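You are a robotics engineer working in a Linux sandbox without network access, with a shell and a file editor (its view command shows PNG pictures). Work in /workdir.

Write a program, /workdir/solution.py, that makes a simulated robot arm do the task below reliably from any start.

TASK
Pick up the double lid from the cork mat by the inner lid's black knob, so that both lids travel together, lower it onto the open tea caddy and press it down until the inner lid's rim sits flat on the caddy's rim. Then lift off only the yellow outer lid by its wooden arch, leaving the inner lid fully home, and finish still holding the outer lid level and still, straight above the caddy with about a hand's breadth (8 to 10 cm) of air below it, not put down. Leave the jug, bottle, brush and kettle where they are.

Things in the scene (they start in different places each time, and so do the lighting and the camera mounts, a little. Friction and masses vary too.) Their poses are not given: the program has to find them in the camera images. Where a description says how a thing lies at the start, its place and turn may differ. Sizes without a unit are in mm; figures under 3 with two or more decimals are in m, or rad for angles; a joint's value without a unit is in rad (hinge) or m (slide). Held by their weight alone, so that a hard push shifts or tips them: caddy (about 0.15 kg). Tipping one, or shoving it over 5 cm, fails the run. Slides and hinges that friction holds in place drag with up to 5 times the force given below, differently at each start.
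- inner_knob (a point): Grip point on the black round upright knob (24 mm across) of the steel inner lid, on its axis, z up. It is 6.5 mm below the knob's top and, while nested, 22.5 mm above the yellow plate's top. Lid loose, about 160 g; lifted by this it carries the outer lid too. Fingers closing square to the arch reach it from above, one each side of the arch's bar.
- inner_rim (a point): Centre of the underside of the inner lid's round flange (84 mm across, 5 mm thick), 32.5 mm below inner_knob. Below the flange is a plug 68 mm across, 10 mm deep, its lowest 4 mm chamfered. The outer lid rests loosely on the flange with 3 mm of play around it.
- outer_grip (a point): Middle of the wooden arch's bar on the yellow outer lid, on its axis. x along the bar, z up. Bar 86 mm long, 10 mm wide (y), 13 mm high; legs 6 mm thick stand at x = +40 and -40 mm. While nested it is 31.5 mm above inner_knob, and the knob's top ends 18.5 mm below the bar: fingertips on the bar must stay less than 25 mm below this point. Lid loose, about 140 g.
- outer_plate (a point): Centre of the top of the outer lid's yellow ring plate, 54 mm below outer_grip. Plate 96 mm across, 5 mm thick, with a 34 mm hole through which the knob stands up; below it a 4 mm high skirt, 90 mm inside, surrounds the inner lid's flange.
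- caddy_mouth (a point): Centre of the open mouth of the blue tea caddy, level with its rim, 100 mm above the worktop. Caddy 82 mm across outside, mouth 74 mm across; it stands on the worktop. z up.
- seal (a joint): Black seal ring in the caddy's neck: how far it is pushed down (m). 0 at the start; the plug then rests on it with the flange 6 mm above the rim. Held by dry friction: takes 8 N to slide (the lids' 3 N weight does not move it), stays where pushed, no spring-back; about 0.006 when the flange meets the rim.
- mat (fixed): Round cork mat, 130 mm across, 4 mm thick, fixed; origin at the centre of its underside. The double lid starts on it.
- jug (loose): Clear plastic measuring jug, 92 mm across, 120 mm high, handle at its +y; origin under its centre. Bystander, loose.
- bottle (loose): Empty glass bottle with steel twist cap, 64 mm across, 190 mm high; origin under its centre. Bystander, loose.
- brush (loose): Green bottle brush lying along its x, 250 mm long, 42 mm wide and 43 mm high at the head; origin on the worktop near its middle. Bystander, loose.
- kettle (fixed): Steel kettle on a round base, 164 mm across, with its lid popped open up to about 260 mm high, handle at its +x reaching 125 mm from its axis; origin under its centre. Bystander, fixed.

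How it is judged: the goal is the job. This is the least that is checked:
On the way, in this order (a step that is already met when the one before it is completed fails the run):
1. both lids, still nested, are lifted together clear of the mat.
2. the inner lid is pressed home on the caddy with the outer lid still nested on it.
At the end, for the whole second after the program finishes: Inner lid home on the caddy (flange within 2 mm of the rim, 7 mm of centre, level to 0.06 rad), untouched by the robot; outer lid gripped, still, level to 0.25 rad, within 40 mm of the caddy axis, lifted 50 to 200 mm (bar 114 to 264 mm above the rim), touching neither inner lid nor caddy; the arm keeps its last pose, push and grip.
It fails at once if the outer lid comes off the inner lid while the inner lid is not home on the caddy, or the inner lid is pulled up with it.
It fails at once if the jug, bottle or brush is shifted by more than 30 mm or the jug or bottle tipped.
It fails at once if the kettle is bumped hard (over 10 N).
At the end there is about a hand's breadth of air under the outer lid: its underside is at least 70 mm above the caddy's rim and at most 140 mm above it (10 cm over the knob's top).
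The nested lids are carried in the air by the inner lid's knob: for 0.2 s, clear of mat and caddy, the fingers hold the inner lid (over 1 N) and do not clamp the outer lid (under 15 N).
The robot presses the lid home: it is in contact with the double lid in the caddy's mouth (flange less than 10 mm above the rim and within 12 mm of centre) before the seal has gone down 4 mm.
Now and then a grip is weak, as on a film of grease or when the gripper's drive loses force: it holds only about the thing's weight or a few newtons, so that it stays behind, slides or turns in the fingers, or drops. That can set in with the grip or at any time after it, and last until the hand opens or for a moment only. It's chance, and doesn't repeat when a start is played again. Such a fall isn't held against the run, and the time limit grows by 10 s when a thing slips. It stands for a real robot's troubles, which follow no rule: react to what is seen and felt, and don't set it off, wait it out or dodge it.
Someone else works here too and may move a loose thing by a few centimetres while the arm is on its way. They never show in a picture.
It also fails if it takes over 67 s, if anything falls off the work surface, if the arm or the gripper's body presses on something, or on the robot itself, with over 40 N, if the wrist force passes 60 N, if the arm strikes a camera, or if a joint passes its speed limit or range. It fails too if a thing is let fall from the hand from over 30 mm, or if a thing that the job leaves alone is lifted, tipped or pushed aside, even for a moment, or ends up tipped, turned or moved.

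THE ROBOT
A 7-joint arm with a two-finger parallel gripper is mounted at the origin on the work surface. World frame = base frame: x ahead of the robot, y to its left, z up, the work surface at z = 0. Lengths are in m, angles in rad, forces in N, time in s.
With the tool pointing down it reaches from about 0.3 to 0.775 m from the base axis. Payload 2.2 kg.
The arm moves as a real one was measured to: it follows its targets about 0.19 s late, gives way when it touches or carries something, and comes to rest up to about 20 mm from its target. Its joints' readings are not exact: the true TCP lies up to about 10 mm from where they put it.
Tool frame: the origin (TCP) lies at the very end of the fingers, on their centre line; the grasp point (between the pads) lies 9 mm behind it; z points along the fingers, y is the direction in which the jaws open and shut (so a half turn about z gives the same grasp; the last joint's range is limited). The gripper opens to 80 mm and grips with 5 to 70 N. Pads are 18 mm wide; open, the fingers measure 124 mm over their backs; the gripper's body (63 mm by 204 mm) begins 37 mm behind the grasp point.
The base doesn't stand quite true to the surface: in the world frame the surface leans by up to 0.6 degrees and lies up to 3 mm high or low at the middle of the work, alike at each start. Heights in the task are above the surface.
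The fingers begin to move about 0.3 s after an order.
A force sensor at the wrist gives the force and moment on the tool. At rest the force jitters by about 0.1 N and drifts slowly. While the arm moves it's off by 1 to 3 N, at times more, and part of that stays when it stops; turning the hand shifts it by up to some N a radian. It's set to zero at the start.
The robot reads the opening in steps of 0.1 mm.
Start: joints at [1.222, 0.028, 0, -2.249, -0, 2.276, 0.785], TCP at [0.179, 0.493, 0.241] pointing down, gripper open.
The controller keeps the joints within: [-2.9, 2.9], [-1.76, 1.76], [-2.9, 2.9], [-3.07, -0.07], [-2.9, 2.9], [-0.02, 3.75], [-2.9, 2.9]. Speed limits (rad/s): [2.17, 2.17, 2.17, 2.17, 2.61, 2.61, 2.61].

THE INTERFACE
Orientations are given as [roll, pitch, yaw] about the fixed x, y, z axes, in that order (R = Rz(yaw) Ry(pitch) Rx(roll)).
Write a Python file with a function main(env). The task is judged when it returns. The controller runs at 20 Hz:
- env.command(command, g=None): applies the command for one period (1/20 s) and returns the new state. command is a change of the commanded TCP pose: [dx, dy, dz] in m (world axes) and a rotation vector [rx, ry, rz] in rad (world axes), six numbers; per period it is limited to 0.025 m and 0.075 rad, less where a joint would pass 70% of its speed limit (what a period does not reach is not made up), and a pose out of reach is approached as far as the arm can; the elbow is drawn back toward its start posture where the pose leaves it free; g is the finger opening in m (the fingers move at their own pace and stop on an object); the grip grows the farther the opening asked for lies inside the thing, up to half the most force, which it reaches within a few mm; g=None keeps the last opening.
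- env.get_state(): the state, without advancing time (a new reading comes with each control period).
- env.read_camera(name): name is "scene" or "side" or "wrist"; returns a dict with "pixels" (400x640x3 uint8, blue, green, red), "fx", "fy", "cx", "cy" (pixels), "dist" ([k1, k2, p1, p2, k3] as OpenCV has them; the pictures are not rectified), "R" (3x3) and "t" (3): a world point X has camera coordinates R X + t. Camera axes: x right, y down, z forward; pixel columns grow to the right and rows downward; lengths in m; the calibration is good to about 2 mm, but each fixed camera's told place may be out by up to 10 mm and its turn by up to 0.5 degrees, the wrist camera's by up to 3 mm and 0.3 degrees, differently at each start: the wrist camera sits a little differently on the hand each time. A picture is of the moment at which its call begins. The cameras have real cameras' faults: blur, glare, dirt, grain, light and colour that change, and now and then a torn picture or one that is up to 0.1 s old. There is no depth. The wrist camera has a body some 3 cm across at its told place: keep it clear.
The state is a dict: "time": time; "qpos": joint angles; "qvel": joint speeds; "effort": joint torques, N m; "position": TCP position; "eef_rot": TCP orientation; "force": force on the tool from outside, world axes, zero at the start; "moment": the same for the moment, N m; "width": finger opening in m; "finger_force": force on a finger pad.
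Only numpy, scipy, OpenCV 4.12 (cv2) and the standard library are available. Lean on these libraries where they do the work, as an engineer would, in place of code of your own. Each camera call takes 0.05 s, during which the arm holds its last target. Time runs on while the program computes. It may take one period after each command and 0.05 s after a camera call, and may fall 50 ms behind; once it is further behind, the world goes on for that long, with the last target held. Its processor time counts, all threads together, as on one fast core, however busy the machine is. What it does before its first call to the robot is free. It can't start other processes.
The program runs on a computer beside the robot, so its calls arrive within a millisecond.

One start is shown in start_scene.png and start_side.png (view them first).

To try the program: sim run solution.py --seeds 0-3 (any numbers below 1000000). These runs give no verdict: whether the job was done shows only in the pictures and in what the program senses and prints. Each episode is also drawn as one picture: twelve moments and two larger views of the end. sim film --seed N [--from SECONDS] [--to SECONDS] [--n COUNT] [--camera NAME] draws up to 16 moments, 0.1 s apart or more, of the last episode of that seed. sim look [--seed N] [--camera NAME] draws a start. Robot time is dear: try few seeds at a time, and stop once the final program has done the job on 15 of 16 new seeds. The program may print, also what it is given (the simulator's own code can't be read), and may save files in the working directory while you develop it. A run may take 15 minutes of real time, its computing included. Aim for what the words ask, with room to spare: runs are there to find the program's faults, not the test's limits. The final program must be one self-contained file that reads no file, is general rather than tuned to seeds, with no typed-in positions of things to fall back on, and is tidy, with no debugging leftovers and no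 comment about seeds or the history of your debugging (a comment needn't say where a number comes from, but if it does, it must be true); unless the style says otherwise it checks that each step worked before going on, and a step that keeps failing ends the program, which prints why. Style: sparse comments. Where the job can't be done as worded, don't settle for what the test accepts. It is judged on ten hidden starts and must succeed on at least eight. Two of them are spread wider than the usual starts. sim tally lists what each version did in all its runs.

View /workdir/start_scene.png

View /workdir/start_side.png

```bash
cd /workdir; ls -la; sim --help; sim run --help; sim look --help; sim film --help; nproc; python3 -c "import cv2, scipy, numpy; print(cv2.__version__, scipy.__version__, numpy.__version__)"
```

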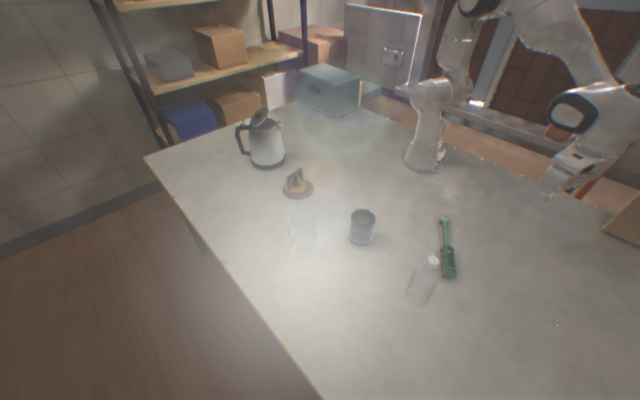

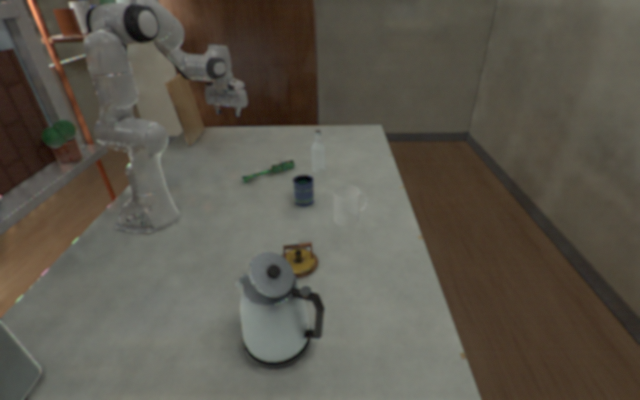

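```text
total 548
drwxr-xr-x  3 agent agent   4096 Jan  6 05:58 .
drwxr-xr-x 23 root  root    4096 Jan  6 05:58 ..
drwxr-xr-x  2 agent agent   4096 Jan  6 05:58 pics
-rw-r--r--  1 agent agent 281008 Jan  1  1970 start_scene.png
-rw-r--r--  1 agent agent 263169 Jan  1  1970 start_side.png
usage: sim [-h] {run,look,film,tally} ...

positional arguments:
  {run,look,film,tally}

options:
  -h, --help            show this help message and exit
usage: sim run [-h] [--seeds SEEDS] [--film] program

positional arguments:
  program

options:
  -h, --help     show this help message and exit
  --seeds SEEDS
  --film
usage: sim look [-h] [--seed SEED] [--camera CAMERA]

options:
  -h, --help       show this help message and exit
  --seed SEED
  --camera CAMERA
usage: sim film [-h] [--seed SEED] [--from START] [--to STOP] [--n N]
                [--camera CAMERA]

options:
  -h, --help       show this help message and exit
  --seed SEED
  --from START
  --to STOP
  --n N
  --camera CAMERA
4
4.12.0 1.16.1 2.3.5
```

```bash
cd /workdir; for s in 1 2 3 4 5 6; do sim look --seed $s; done; sim look --seed 1 --camera wrist; ls pics; sim tally
```

```text
picture: /workdir/pics/look_1.png
picture: /workdir/pics/look_2.png
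picture: /workdir/pics/look_3.png
picture: /workdir/pics/look_4.png
picture: /workdir/pics/look_5.png
picture: /workdir/pics/look_6.png
picture: /workdir/pics/look_7.png
look_1.png
look_2.png
look_3.png
look_4.png
look_5.png
look_6.png
look_7.png
no runs yet
```

```bash
cd /workdir; python3 -c "
import cv2,numpy as np
I=[cv2.imread(f'pics/look_{i}.png') for i in range(1,8)]
print([i.shape for i in I])
cv2.imwrite('m.png',np.vstack([np.hstack(I[0:2]),np.hstack(I[2:4]),np.hstack(I[4:6])]))"
```

View /workdir/m.png

View /workdir/pics/look_7.png

```text
[(400, 640, 3), (400, 640, 3), (400, 640, 3), (400, 640, 3), (400, 640, 3), (400, 640, 3), (400, 640, 3)]
```

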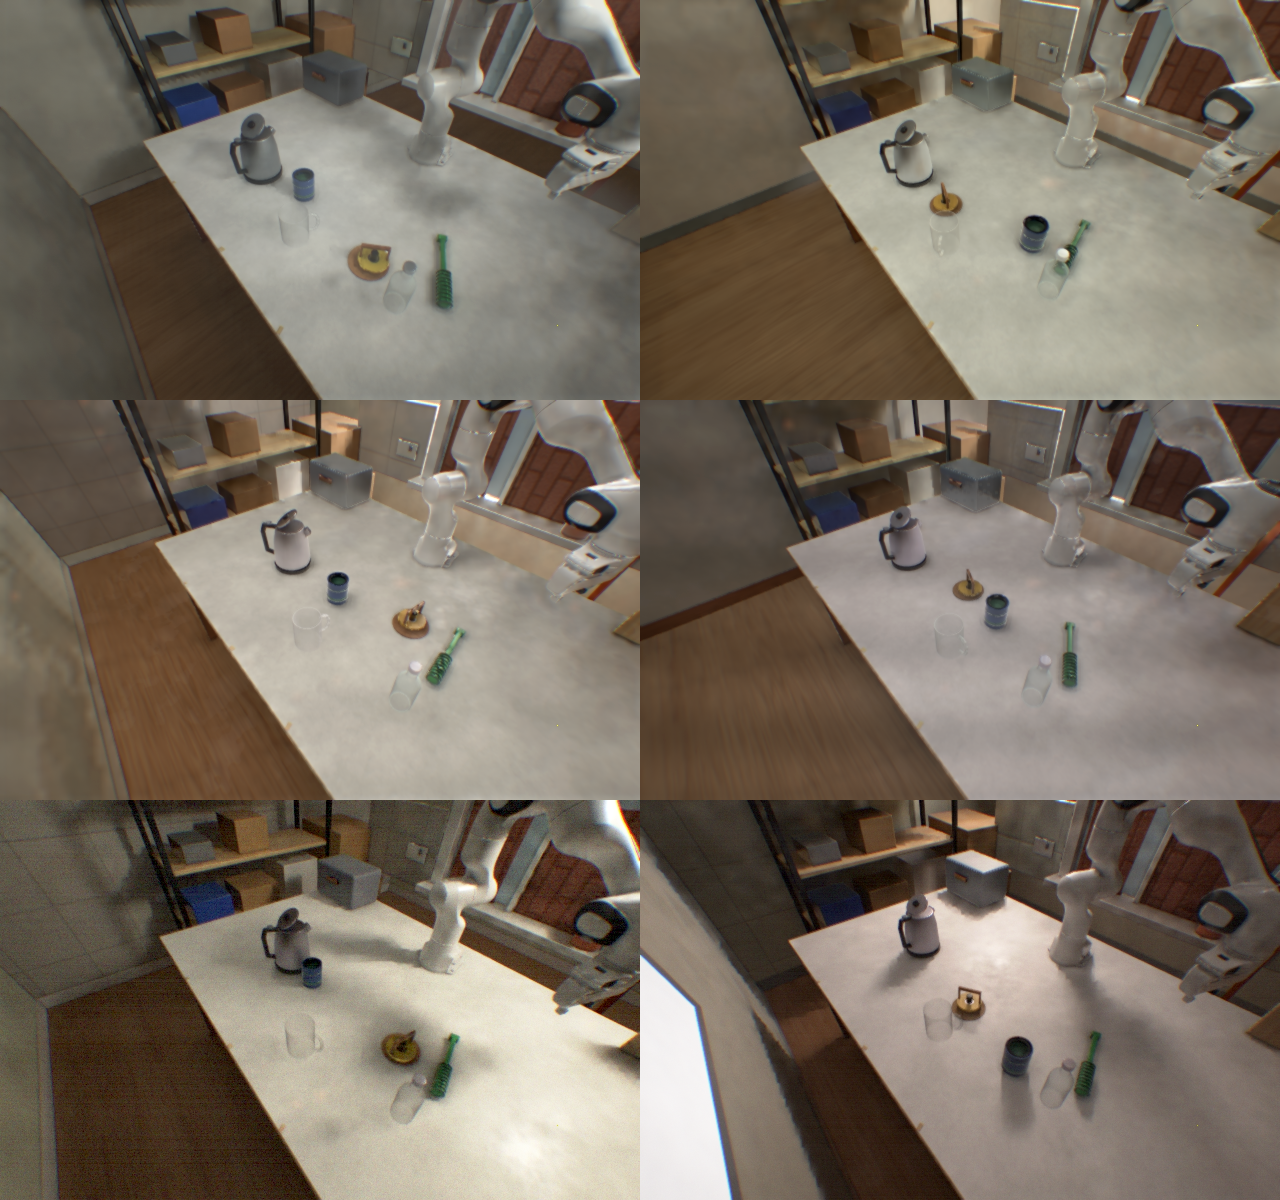

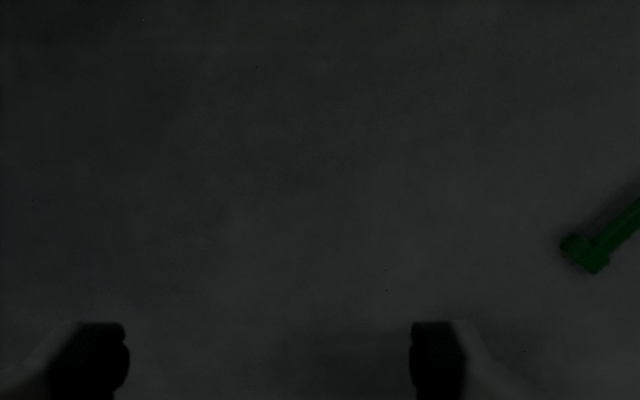

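```bash
cd /workdir; mkdir -p data; cat > ex1.py <<'E'
import numpy as np, cv2, pickle, time
from scipy.spatial.transform import Rotation as Rot
def main(env):
    log=[];pics=[]
    s=env.get_state(); print(s)
    def snap(n):
        s=env.get_state(); c=env.read_camera(n); c=dict(c); c['s']=s; c['name']=n; pics.append(c); return c
    for n in ('scene','side','wrist'):
        c=snap(n); print(n,{k:v for k,v in c.items() if k not in('pixels','s')}, -np.array(c['R']).T@np.array(c['t']))
    P=np.array(s['position']); R=Rot.from_euler('xyz',s['eef_rot']) if np.size(s['eef_rot'])==3 else Rot.from_matrix(s['eef_rot'])
    def go(p,yaw,T,g=None,w=20):
        nonlocal P,R
        R1=Rot.from_euler('xyz',[np.pi,0,yaw]); rv=(R1*R.inv()).as_rotvec(); d=np.array(p)-P
        n=int(T*20); u=np.linspace(0,1,n+1); u=u*u*(3-2*u)
        for k in np.diff(u):
            s=env.command(np.r_[d*k,rv*k],g); P=P+d*k; log.append((P.copy(),s))
        R=R1
        for k in range(w): log.append((P.copy(),env.command(np.zeros(6),g)))
        s=log[-1][1]; print(round(s['time'],2),p,np.round(np.array(s['position'])-P,4),np.round(s['eef_rot'],3),np.round(s['force'],2),np.round(s['qpos'],2))
    y0=R.as_euler('xyz')[2]
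    go([.25,.45,.36],y0,1.2); snap('wrist')
    for y in (.2,0,-.2):
        go([.45,y,.36],0,2); snap('wrist')
    go([.45,0,.30],0,2); snap('wrist')
    go([.45,0,.30],0,.1,g=0.024); snap('wrist')
    go([.45,0,.30],0,.1,g=0.0); snap('wrist')
    go([.45,0,.30],1.5,2,g=.08); snap('wrist')
    go([.45,0,.30],-1.5,3); snap('wrist')
    go([.455,0,.30],-1.5,.2);go([.455,0.005,.30],-1.5,.2);go([.455,0.005,.295],-1.5,.2)
    snap('scene');snap('side')
    pickle.dump((log,pics),open('data/ex1.pk','wb'))
E
sim run ex1.py --seeds 1
```

```text
seed 1: ran (29.0 s)
  peaks (forces smoothed over 0.04 s; joint_speed as a share of its limit): {'wrist_N': 0.97, 'joint_speed': 0.56}
  printed:
    {'time': 0.0, 'qpos': array([ 1.22190294e+00,  3.19277004e-02,  1.03103231e-04, -2.24924752e+00,
            4.70968819e-06,  2.27646801e+00,  7.85392981e-01]), 'qvel': array([-0.00142946, -0.00023771,  0.00169161,  0.00176114,  0.00076074,
            0.00086184,  0.00077791]), 'effort': array([ -0.20560763, -30.08917428,  -0.1518688 ,  21.23933423,
             0.47801995,   2.4028782 ,  -0.05065523]), 'position': array([0.17922862, 0.49285145, 0.23872355]), 'eef_rot': array([-3.14158577,  0.00470721,  1.22200697]), 'force': array([0., 0., 0.]), 'moment': array([ 0.00623646, -0.01426873,  0.00422155]), 'finger_force': 0.0, 'width': 0.080497}
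    scene {'fx': 274.59259259259255, 'fy': 274.59259259259255, 'cx': 319.5, 'cy': 199.5, 'dist': array([-0.0091,  0.0116,  0.    ,  0.    ,  0.    ]), 'R': array([[-0.76553053,  0.64323953,  0.01434965],
           [ 0.44893757,  0.5499989 , -0.70424162],
           [-0.46088834, -0.53267636, -0.70981535]]), 't': array([ 0.48147888, -0.20652241,  1.24915976]), 'name': 'scene'} [1.03702563 0.46927873 0.73432204]
    side {'fx': 334.8571428571429, 'fy': 334.8571428571429, 'cx': 323.7857142857143, 'cy': 199.5, 'dist': array([-0.0212,  0.    ,  0.    ,  0.    ,  0.    ]), 'R': array([[ 9.99549891e-01,  8.33062772e-05, -3.00001280e-02],
           [-2.50140018e-02, -5.49760357e-01, -8.34947812e-01],
           [-1.65624375e-02,  8.35322418e-01, -5.49510821e-01]]), 't': array([-0.61298197,  0.05925271,  1.23587787]), 'name': 'side'} [ 0.63465736 -0.99973063  0.71021165]
    wrist {'fx': 405.43333333333334, 'fy': 405.43333333333334, 'cx': 318.88888888888886, 'cy': 195.35555555555555, 'dist': array([0., 0., 0., 0., 0.]), 'R': array([[ 9.39802527e-01, -3.41717936e-01,  2.49847363e-04],
           [-3.18823177e-01, -8.76573111e-01,  3.60515414e-01],
           [-1.22975574e-01, -3.38892954e-01, -9.32753223e-01]]), 't': array([-0.01174338,  0.44176386,  0.52526558]), 'name': 'wrist'} [0.21647585 0.5612342  0.33068342]
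    2.35 [0.25, 0.45, 0.36] [-0.0009  0.0042 -0.0067] [-3.135 -0.017  1.203] [ 0.06  0.09 -0.18] [ 1.14 -0.12 -0.07 -2.12 -0.    2.02  0.65]
    5.4 [0.45, 0.2, 0.36] [-0.0037 -0.0012 -0.004 ] [-3.134 -0.006  0.022] [-2.34 -0.07  0.19] [ 0.6  -0.21 -0.17 -2.21 -0.04  2.01  1.21]
    8.45 [0.45, 0, 0.36] [ 0.0079  0.0009 -0.0035] [ 3.133 -0.009 -0.014] [-2.11  0.26 -0.17] [ 0.2  -0.31 -0.18 -2.3  -0.07  2.01  0.86]
    11.5 [0.45, -0.2, 0.36] [-0.0041  0.0022 -0.0036] [ 3.13  -0.004 -0.013] [-2.13  0.09 -0.16] [-0.2  -0.22 -0.2  -2.21 -0.06  2.01  0.43]
    14.55 [0.45, 0, 0.3] [ 0.0027 -0.0023 -0.0025] [3.137 0.017 0.023] [-2.35  0.07 -0.12] [-0.09 -0.25  0.08 -2.4   0.02  2.13  0.74]
    15.7 [0.45, 0, 0.3] [ 0.0026 -0.0014 -0.0024] [-3.14   0.017  0.021] [-2.29 -0.44 -0.25] [-0.06 -0.25  0.05 -2.4   0.02  2.13  0.75]
    16.85 [0.45, 0, 0.3] [ 0.0026 -0.0008 -0.0024] [-3.136  0.017  0.02 ] [-2.6 -0.1  0. ] [-0.04 -0.25  0.04 -2.4   0.02  2.13  0.75]
    19.9 [0.45, 0, 0.3] [ 0.0026  0.0023 -0.0029] [-3.123 -0.013  1.48 ] [ 0.45  0.24 -0.44] [ 0.1  -0.25 -0.1  -2.4  -0.01  2.13 -0.68]
    23.95 [0.45, 0, 0.3] [ 0.0027 -0.0015 -0.0034] [ 3.123e+00 -2.000e-03 -1.479e+00] [-2.71  3.28  0.13] [-0.15 -0.25  0.14 -2.4   0.04  2.13  2.23]
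    25.2 [0.455, 0, 0.3] [-0.0023  0.0004 -0.0028] [ 3.126  0.01  -1.483] [-2.75  2.74  0.13] [-0.1  -0.25  0.09 -2.4   0.04  2.13  2.24]
    26.4 [0.455, 0.005, 0.3] [-0.0023  0.0006 -0.0025] [ 3.126  0.011 -1.483] [-2.49  2.85  0.02] [-0.06 -0.25  0.07 -2.4   0.03  2.13  2.26]
    27.6 [0.455, 0.005, 0.295] [-0.0025  0.0005  0.0009] [ 3.125  0.011 -1.483] [-2.74  2.59 -0.  ] [-0.04 -0.25  0.05 -2.4   0.02  2.14  2.26]
seed 1 drawn, picture: /workdir/pics/film_1_1.png
1 run
```

```bash
cd /workdir; python3 -c "
import cv2,numpy as np,pickle
from scipy.spatial.transform import Rotation as Rot
np.set_printoptions(precision=4,suppress=True,linewidth=150)
log,pics=pickle.load(open('data/ex1.pk','rb'))
W=[p for p in pics if p['name']=='wrist']
for p in W:
  s=p['s'];R=Rot.from_euler('xyz',s['eef_rot']).as_matrix(); C=-p['R'].T@p['t']
  print(R.T@(C-s['position']),Rot.from_matrix(R.T@p['R'].T).as_euler('xyz'),p['pixels'].mean())
I=[p['pixels'] for p in W[1:]]+[pics[-1]['pixels']]
cv2.imwrite('m.png',np.vstack([np.hstack(I[i:i+2]) for i in range(0,10,2)]))
for P,s in log[40:110:2]: print(s['time'],P,s['position']-P,s['force'],s['eef_rot'])
"; python3 -c "import matplotlib; print(matplotlib.__version__)"
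```

View /workdir/m.png

```text
[ 0.0766  0.0116 -0.0923] [-0.3641  0.0002  1.5708] 32.02890364583333
[ 0.0766  0.0116 -0.0923] [-0.3641  0.0002  1.5707] 32.00330208333333
[ 0.0766  0.0116 -0.0923] [-0.3641  0.0002  1.5708] 32.36862760416667
[ 0.0766  0.0116 -0.0923] [-0.3641  0.0002  1.5708] 31.723764322916665
[ 0.0766  0.0116 -0.0923] [-0.3641  0.0003  1.5707] 30.78005598958333
[ 0.0766  0.0116 -0.0923] [-0.3641  0.0003  1.5707] 31.5242734375
[ 0.0766  0.0116 -0.0923] [-0.3641  0.0003  1.5708] 31.887071614583334
[ 0.0766  0.0116 -0.0923] [-0.3641  0.0003  1.5708] 32.01490104166667
[ 0.0766  0.0116 -0.0923] [-0.3641  0.0002  1.5708] 34.63384765625
[ 0.0765  0.0116 -0.0923] [-0.3641  0.0003  1.5707] 33.07894921875
2.2 [0.25 0.45 0.36] [-0.0013  0.0045 -0.0067] [ 0.1131  0.0462 -0.2509] [-3.1348 -0.017   1.2036]
2.3 [0.25 0.45 0.36] [-0.0011  0.0043 -0.0067] [ 0.3714  0.2957 -0.2516] [-3.1348 -0.017   1.2035]
2.45 [0.2504 0.4495 0.36  ] [-0.0012  0.0047 -0.0067] [ 0.0026  0.2547 -0.1212] [-3.135  -0.017   1.2034]
2.55 [0.2532 0.446  0.36  ] [-0.0039  0.0081 -0.0067] [-0.253   0.3444 -0.1967] [-3.1351 -0.0169  1.2032]
2.65 [0.2586 0.4393 0.36  ] [-0.0082  0.0141 -0.0068] [-0.4211  0.6886  0.2941] [-3.135  -0.0163  1.2005]
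2.75 [0.2662 0.4297 0.36  ] [-0.012   0.0211 -0.0069] [-0.4594  0.2382  0.5101] [-3.1348 -0.0149  1.1916]
2.85 [0.2758 0.4177 0.36  ] [-0.0145  0.0282 -0.0067] [0.0454 0.3789 0.0899] [-3.1344 -0.0126  1.1719]
2.95 [0.2871 0.4037 0.36  ] [-0.0162  0.0346 -0.0061] [-1.544   0.2537  0.1222] [-3.1334 -0.0111  1.1314]
3.05 [0.2996 0.3879 0.36  ] [-0.0177  0.0393 -0.0056] [-0.7453 -0.6782 -0.8855] [-3.1313 -0.0098  1.075 ]
3.15 [0.3133 0.3709 0.36  ] [-0.0187  0.0423 -0.0053] [-0.2228  0.4101  0.6428] [-3.13   -0.0087  1.0072]
3.25 [0.3277 0.3529 0.36  ] [-0.0194  0.0438 -0.005 ] [-0.0209  1.2407 -1.158 ] [-3.1297 -0.008   0.9307]
3.35 [0.3425 0.3344 0.36  ] [-0.0198  0.0444 -0.0047] [-2.0851 -1.1285 -0.55  ] [-3.1298 -0.0074  0.8479]
3.45 [0.3575 0.3156 0.36  ] [-0.0199  0.0441 -0.0044] [-1.1217  0.3504  0.8939] [-3.1297 -0.0069  0.7606]
3.55 [0.3723 0.2971 0.36  ] [-0.0198  0.0432 -0.0042] [-1.5691  0.3474 -0.9641] [-3.1296 -0.0065  0.6707]
3.65 [0.3867 0.2791 0.36  ] [-0.0192  0.0415 -0.0041] [-1.1352 -0.081  -1.8041] [-3.1294 -0.0061  0.58  ]
3.75 [0.4004 0.2621 0.36  ] [-0.0183  0.0393 -0.0041] [ 0.566   0.0269 -0.1427] [-3.1292 -0.0056  0.4905]
3.85 [0.4129 0.2463 0.36  ] [-0.017   0.0365 -0.0042] [-0.702   0.487  -1.2169] [-3.1288 -0.005   0.4038]
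3.95 [0.4242 0.2323 0.36  ] [-0.016   0.0325 -0.0044] [-3.1678 -0.7767 -2.5506] [-3.1283 -0.004   0.3219]
4.05 [0.4338 0.2203 0.36  ] [-0.0152  0.0278 -0.0046] [-1.4882  0.6919  0.2517] [-3.1273 -0.0029  0.2466]
4.15 [0.4414 0.2107 0.36  ] [-0.0143  0.0224 -0.0048] [-1.3232 -0.8136  0.4207] [-3.1262 -0.0017  0.1798]
4.25 [0.4468 0.204  0.36  ] [-0.013   0.0164 -0.0049] [-1.8977 -1.3716 -0.5158] [-3.1253 -0.0008  0.1233]
4.35 [0.4496 0.2005 0.36  ] [-0.0107  0.01   -0.0046] [-1.6942 -0.5709  0.5094] [-3.1249 -0.0008  0.0789]
4.45 [0.45 0.2  0.36] [-0.0073  0.0038 -0.0041] [-2.2929 -0.6268  0.3957] [-3.1245 -0.0017  0.0482]
4.55 [0.45 0.2  0.36] [-0.0051  0.0002 -0.0038] [-1.5074 -0.1466  0.2644] [-3.1245 -0.0022  0.0321]
4.65 [0.45 0.2  0.36] [-0.0041 -0.001  -0.0039] [-2.0096 -0.5859  0.2668] [-3.125  -0.0022  0.0258]
4.75 [0.45 0.2  0.36] [-0.0039 -0.001  -0.0041] [-2.1514  0.3246  0.1156] [-3.1262 -0.0023  0.0237]
4.85 [0.45 0.2  0.36] [-0.004  -0.0006 -0.0042] [-2.0207  0.2489  0.096 ] [-3.1277 -0.0027  0.0234]
4.95 [0.45 0.2  0.36] [-0.004  -0.0005 -0.0042] [-2.2866 -0.1423  0.1129] [-3.1291 -0.0033  0.0235]
5.05 [0.45 0.2  0.36] [-0.004  -0.0005 -0.0041] [-2.4729  0.0468  0.1789] [-3.1304 -0.0039  0.0232]
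5.15 [0.45 0.2  0.36] [-0.0039 -0.0008 -0.0041] [-2.2543  0.0579  0.406 ] [-3.1316 -0.0045  0.0226]
5.25 [0.45 0.2  0.36] [-0.0038 -0.001  -0.004 ] [-2.4696  0.1534 -0.0918] [-3.1327 -0.0051  0.0222]
5.35 [0.45 0.2  0.36] [-0.0037 -0.0011 -0.004 ] [-2.29    0.079   0.0495] [-3.1339 -0.0057  0.0217]
5.5 [0.45   0.1996 0.36  ] [-0.0036 -0.001  -0.004 ] [-2.2627 -0.084   0.2016] [-3.1355 -0.0064  0.0213]
5.6 [0.45   0.1968 0.36  ] [-0.0036  0.0018 -0.004 ] [-2.5212  0.3542  0.0913] [-3.1363 -0.0068  0.0209]
5.7 [0.45   0.1914 0.36  ] [-0.0033  0.0064 -0.0039] [-2.5363  0.2522 -0.1421] [-3.137  -0.0072  0.0193]
Traceback (most recent call last):
  File "<string>", line 1, in <module>
    import matplotlib; print(matplotlib.__version__)
    ^^^^^^^^^^^^^^^^^
ModuleNotFoundError: No module named 'matplotlib'
```

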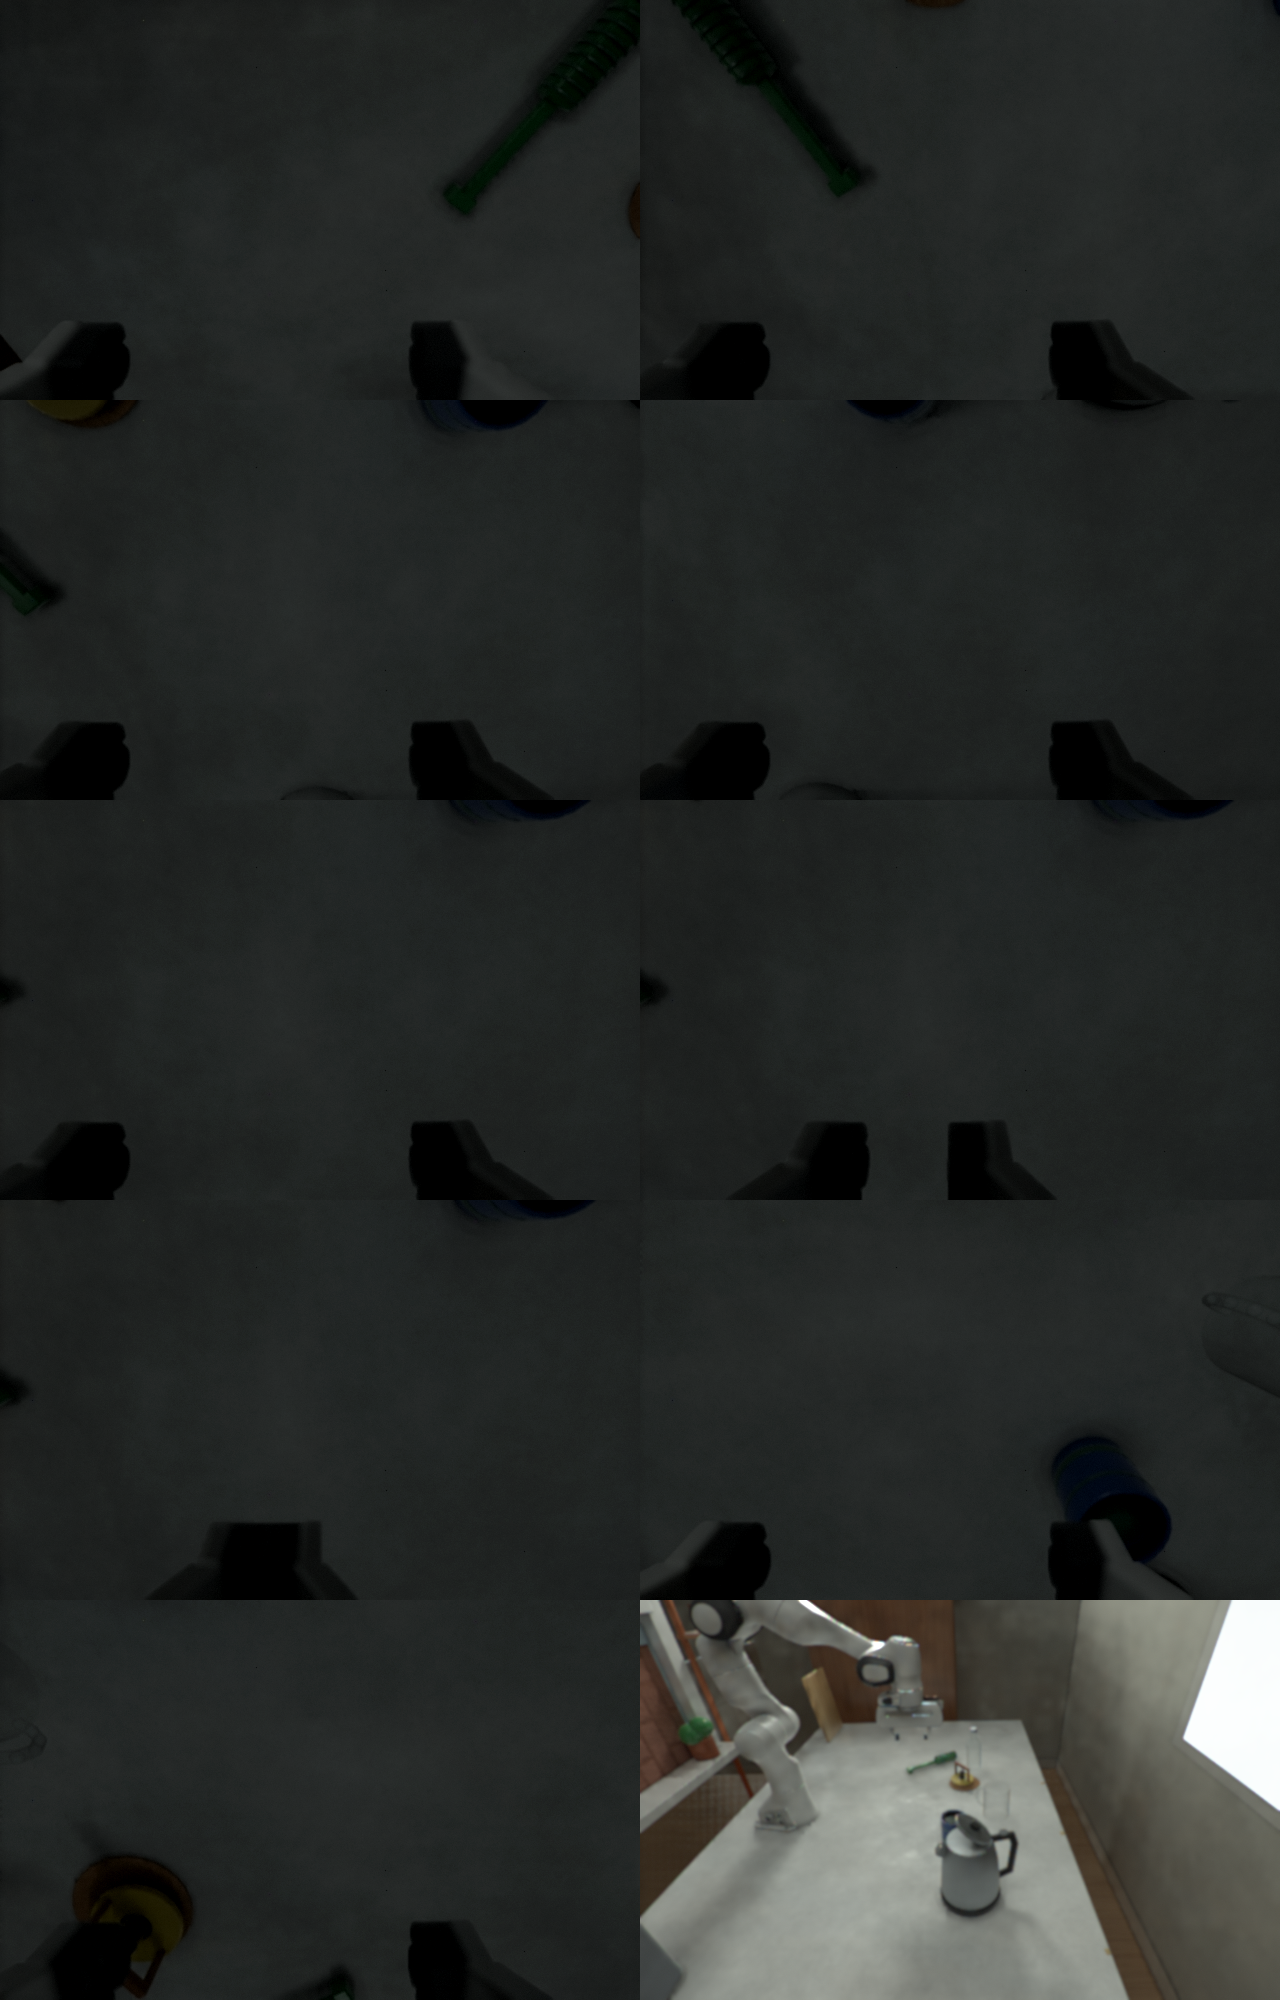

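```bash
cd /workdir; for s in $(seq 10 33); do sim look --seed $s >/dev/null; done; python3 -c "
import cv2,numpy as np
I=[cv2.imread(f'pics/look_{i}.png')[90:340,170:520] for i in range(8,32)]
cv2.imwrite('m.png',cv2.resize(np.vstack([np.hstack(I[i:i+4]) for i in range(0,24,4)]),None,fx=1.25,fy=1.25))"
```

View /workdir/m.png

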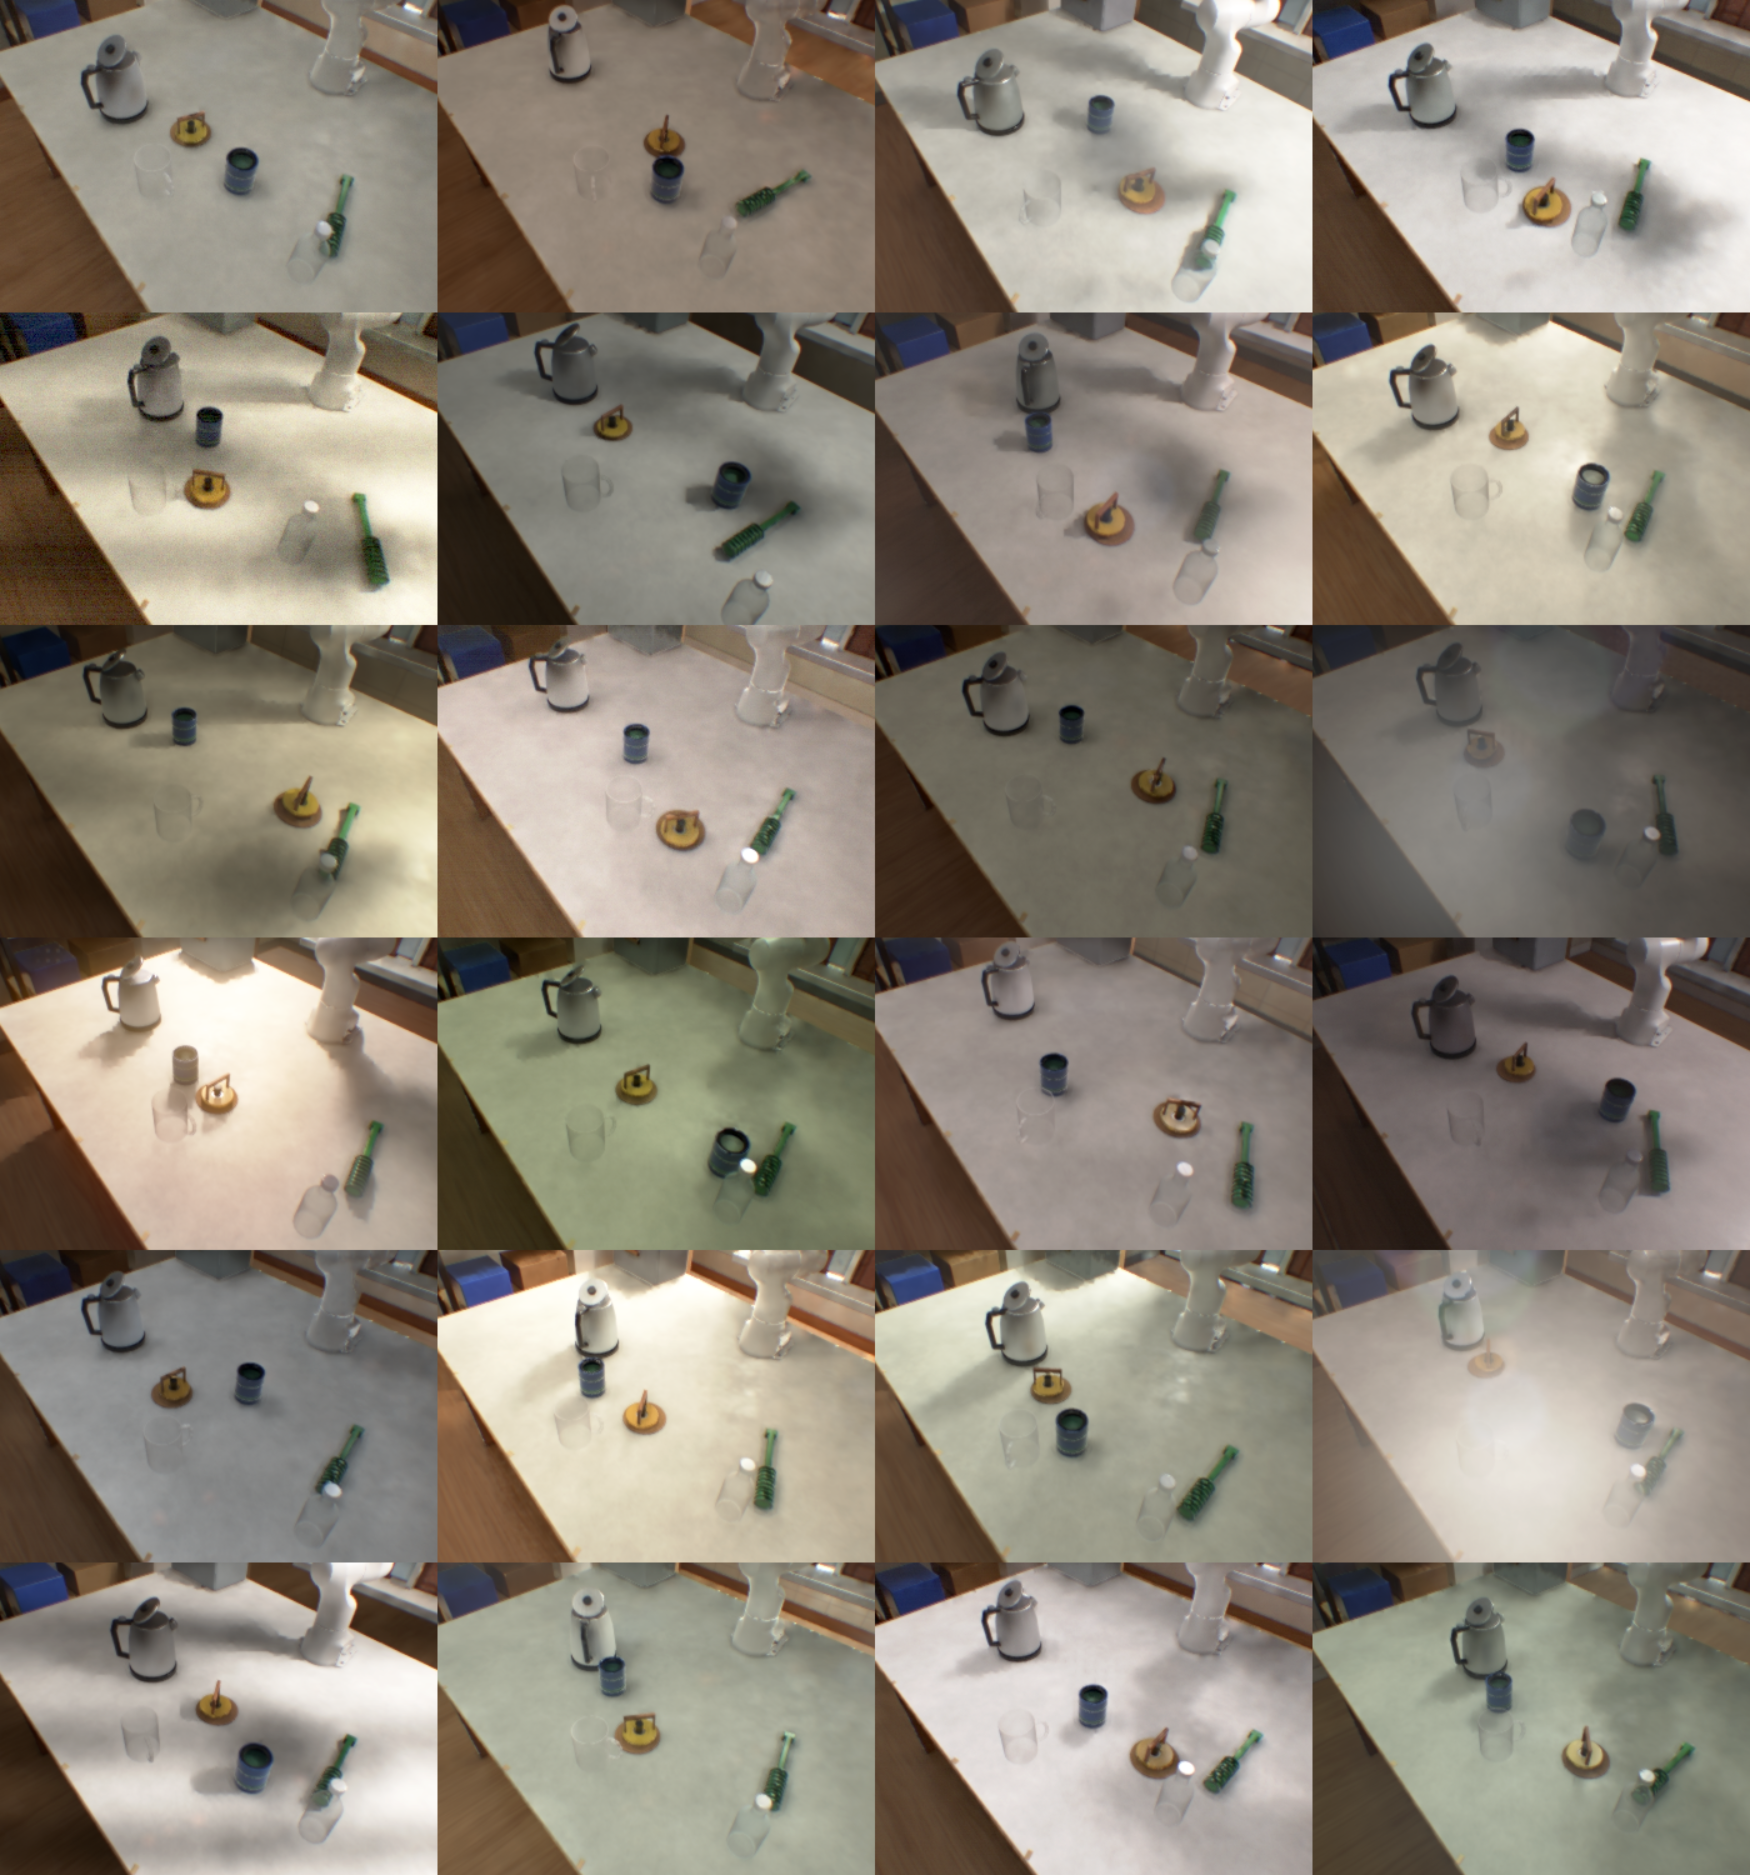

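```bash
cd /workdir; cat > ex2.py <<'E'
import numpy as np, cv2, pickle, time, os
from scipy.spatial.transform import Rotation as Rot
def ori(yaw,tilt=0): return Rot.from_euler('xyz',[np.pi,-tilt,yaw])
class Arm:
    def __init__(s,env):
        s.env=env; s.s=env.get_state(); s.p=np.array(s.s['position']); s.R=Rot.from_euler('xyz',s.s['eef_rot'])
        s.h=[(s.p,s.R)]*4; s.log=[]; s.b=np.zeros(6)
    def step(s,p,R,g=None,K=3):
        pd,Rd=s.h[0]
        e=np.r_[pd-s.s['position'],(Rd*Rot.from_euler('xyz',s.s['eef_rot']).inv()).as_rotvec()]
        sc=np.array([1,1,1,5,5,5])
        db=.05*(K*e+(K>1)*.006*sc*np.tanh(e/(.0015*sc))); s.b+=db
        s.s=s.env.command(np.r_[p-s.p,(R*s.R.inv()).as_rotvec()]+db,g)
        s.p,s.R=p,R; s.h=s.h[1:]+[(p,R)]; s.log.append((p,R.as_rotvec(),s.b.copy(),e,s.s))
    def go(s,p,R,T,g=None,w=16):
        p0,R0=s.p,s.R; rv=(R*R0.inv()).as_rotvec(); p=np.array(p)
        for u in np.linspace(0,1,int(T*20)+1)[1:]:
            u=u*u*(3-2*u); s.step(p0+(p-p0)*u,Rot.from_rotvec(rv*u)*R0,g,K=1)
        for k in range(w): s.step(p,R,g)
        print(round(s.s['time'],2),p.round(3),(s.log[-1][3]*1e3).round(1),(s.b*1e3).round(1))
def main(env):
    a=Arm(env); pics=[]
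    def snap(n='wrist'):
        c=dict(env.read_camera(n)); c['s']=env.get_state(); c['name']=n; pics.append(c); return c
    snap('scene');snap('side');snap()
    a.go([.54,0,.42],ori(0,.36),2.2,w=8); c=snap()
    im=cv2.GaussianBlur(c['pixels'].astype('f4'),(0,0),2); im=im/np.median(im.reshape(-1,3),0)
    B,G,Rr=cv2.split(im); S=B+G+Rr+.3
    def find(m,z,sg):
        m=cv2.GaussianBlur(m,(0,0),sg); v,u=np.unravel_index(m.argmax(),m.shape)
        d=c['R'].T@[(u-c['cx'])/c['fx'],(v-c['cy'])/c['fy'],1]; C=-c['R'].T@c['t']; return C+d*(z-C[2])/d[2]
    L=find((Rr-B)/S,.02,20); C=find((B-np.maximum(Rr,G))/S,.07,20); print(L,C)
    a.go([C[0]-.03,C[1],.22],ori(0),1.5); snap()
    a.go([C[0]-.06,C[1],.17],ori(0),.8); snap()
    a.go([L[0]-.03,L[1],.17],ori(0),1.5); snap()
    a.go([L[0]-.005,L[1],.11],ori(0),.8,g=.05); snap()
    pickle.dump((a.log,pics),open('data/ex2_%d.pk'%int(abs(L[0]*1e4)),'wb'))
E
sim run ex2.py --seeds 21-24;  sim run ex2.py --seeds 14; sim run ex2.py --seeds 29; ls -tr data
```

```text
seed 21: ran (12.1 s)
  peaks (forces smoothed over 0.04 s; joint_speed as a share of its limit): {'wrist_N': 1.63, 'joint_speed': 0.32}
  printed:
    2.75 [0.54 0.   0.42] [-5.   5.2  0.5 -3.1 -1.  26.3] [ 10.5   2.7   3.5  17.2  -0.5 -14.8]
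    [ 0.58503614 -0.14648986  0.02      ] [0.60450294 0.22876728 0.07      ]
    5.1 [0.575 0.229 0.22 ] [-6.5 -3.9 -2.8 -2.9 -1.3  5.2] [ -9.1  -4.5  10.5  21.1  15.7 -17.5]
    6.75 [0.545 0.229 0.17 ] [ 3.5 -1.  -0.7 -2.1  7.3  0.7] [ 4.6  2.9 -0.8 -1.7 -6.9 -8.3]
    9.1 [ 0.555 -0.146  0.17 ] [ -4.9  -3.1   4.9  -5.3  -4.9 -15. ] [ 4.2 -2.2  2.5 33.3 20.8 -6. ]
    10.75 [ 0.58  -0.146  0.11 ] [-5.7  0.   3.5 -1.2  8.9  7.9] [  2.9  -0.2   6.9  14.2  -3.7 -12.8]
seed 22: ran (12.1 s)
  peaks (forces smoothed over 0.04 s; joint_speed as a share of its limit): {'wrist_N': 1.43, 'joint_speed': 0.32}
  printed:
    2.75 [0.54 0.   0.42] [-5.   5.2  0.5 -3.1 -1.  26.3] [ 10.5   2.7   3.5  17.2  -0.5 -14.7]
    [ 0.54932868 -0.00924824  0.02      ] [ 0.5247827  -0.12663145  0.07      ]
    5.1 [ 0.495 -0.127  0.22 ] [-4.1 -1.3  1.  -1.2  7.6 -7.1] [  1.2  -1.2  10.   20.9 -15.9   6.7]
    6.75 [ 0.465 -0.127  0.17 ] [ 2.2 -1.   3.7 -1.7  2.3 -2.6] [ 6.7 -5.4  0.4  0.  -0.4 19.8]
    9.1 [ 0.519 -0.009  0.17 ] [-1.4 -0.5  1.1  1.6 -5.   5.4] [-1.  -0.4  5.9 -5.4 12.3 -5.1]
    10.75 [ 0.544 -0.009  0.11 ] [-5.6 -0.   2.2  1.9  7.3  4.7] [ 4.4 -1.4  4.3  5.3 -1.7 26. ]
seed 23: ran (12.1 s)
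  peaks (forces smoothed over 0.04 s; joint_speed as a share of its limit): {'wrist_N': 1.44, 'joint_speed': 0.32}; upsets: ['caddy was moved 27 mm at 4.0 s']
  printed:
    2.75 [0.54 0.   0.42] [-5.   5.2  0.5 -3.1 -1.  26.3] [ 10.5   2.7   3.5  17.2  -0.5 -14.8]
    [ 0.54291435 -0.06343848  0.02      ] [0.54306494 0.24084505 0.07      ]
    5.1 [0.513 0.241 0.22 ] [-3.8 -4.6  0.9 -2.1 -4.6  3.3] [ -4.9  -3.8  11.9  10.8  21.  -19.5]
    6.75 [0.483 0.241 0.17 ] [ 3.6 -1.   2.  -6.5  4.5  1.5] [  4.6   3.6  -1.1   1.7  -5.6 -10. ]
    9.1 [ 0.513 -0.063  0.17 ] [ -1.   -4.   -3.   -6.7   9.3 -12.5] [ 6.8 -2.  -0.1 18.3  1.9 -0.6]
    10.75 [ 0.538 -0.063  0.11 ] [-5.8  0.1  3.8 -5.3  5.5  2.9] [  1.3   1.5   8.3  19.9  -7.  -19.6]
seed 24: ran (12.1 s)
  peaks (forces smoothed over 0.04 s; joint_speed as a share of its limit): {'wrist_N': 1.44, 'joint_speed': 0.32}; upsets: ['caddy was moved 35 mm at 4.0 s']
  printed:
    2.75 [0.54 0.   0.42] [-5.   5.2  0.5 -3.1 -1.  26.3] [ 10.5   2.7   3.5  17.2  -0.5 -14.8]
    [0.43517703 0.19533292 0.02      ] [ 0.62120472 -0.05494005  0.07      ]
    5.1 [ 0.591 -0.055  0.22 ] [-7.  -0.6 -2.4 -8.9  0.2 -4.2] [-7.7  1.9 10.7 32.   7.  11.7]
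    6.75 [ 0.561 -0.055  0.17 ] [ 2.  -0.   0.   3.   8.2 -5.6] [  3.5  -0.4   3.    0.1  -0.2 -21.9]
    9.1 [0.405 0.195 0.17 ] [ 0.2  4.4 -0.7 -1.5  8.2 22.6] [ 2.1 -0.2  0.9  9.5 -4.4 16. ]
    10.75 [0.43  0.195 0.11 ] [-5.1 -2.3  3.9  1.   2.2 -6.1] [  2.4  -1.5   6.3   7.1 -12.4  10.5]
seed 21 drawn, picture: /workdir/pics/film_5_21.png
seed 22 drawn, picture: /workdir/pics/film_5_22.png
seed 23 drawn, picture: /workdir/pics/film_5_23.png
seed 24 drawn, picture: /workdir/pics/film_5_24.png
4 run
seed 14: ran (12.1 s)
  peaks (forces smoothed over 0.04 s; joint_speed as a share of its limit): {'wrist_N': 1.43, 'joint_speed': 0.32}
  printed:
    2.75 [0.54 0.   0.42] [-5.   5.2  0.5 -3.1 -1.  26.3] [ 10.5   2.7   3.5  17.2  -0.5 -14.8]
    [0.63665775 0.0453947  0.02      ] [ 0.52015105 -0.08322511  0.07      ]
    5.1 [ 0.49  -0.083  0.22 ] [-3.5 -1.1  0.7 -1.8  6.1 -6. ] [ -4.9   0.4   8.   23.4 -19.2   7.8]
    6.75 [ 0.46  -0.083  0.17 ] [ 0.1  0.5  2.8  1.7  4.  -2.4] [ 9.8 -4.   1.   8.7  0.  16.7]
    9.1 [0.607 0.045 0.17 ] [-6.7 -1.6  1.7 -1.9 -2.6  6. ] [ -7.2  -1.   10.2   4.3  12.4 -12.4]
    10.75 [0.632 0.045 0.11 ] [-6.7 -0.7  0.4 -0.9 12.9  2.4] [ 7.2 -5.2  2.5  0.9  2.5 29.7]
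seed 14 drawn, picture: /workdir/pics/film_6_14.png
1 run
seed 29: ran (12.1 s)
  peaks (forces smoothed over 0.04 s; joint_speed as a share of its limit): {'wrist_N': 1.94, 'joint_speed': 0.45}
  printed:
    2.75 [0.54 0.   0.42] [-5.   5.2  0.5 -3.1 -1.  26.3] [ 10.5   2.7   3.5  17.2  -0.5 -14.8]
    [ 0.51774659 -0.26214963  0.02      ] [0.42495997 0.19145948 0.07      ]
    5.1 [0.395 0.191 0.22 ] [-0.8 -1.5  2.9 -5.   2.7  6.4] [  4.4  -0.1   7.4  22.1  -7.2 -16.6]
    6.75 [0.365 0.191 0.17 ] [ 2.7 -2.   2.6 -2.6  1.6  3.8] [ 3.4  2.9  0.6  7.1 -7.9 -7. ]
    9.1 [ 0.488 -0.262  0.17 ] [-9.5  1.4  4.6 -8.2 -4.2 -7.7] [-4.4  4.  10.3 39.3 -8.1  0.3]
    10.75 [ 0.513 -0.262  0.11 ] [-6.7  2.7  1.5  0.9 12.8 10.8] [  5.8  -2.7   2.4   8.8   7.9 -11.9]
seed 29 drawn, picture: /workdir/pics/film_7_29.png
1 run
ex1.pk
ex2_5850.pk
ex2_5429.pk
ex2_4351.pk
ex2_5493.pk
ex2_6366.pk
ex2_5177.pk
```

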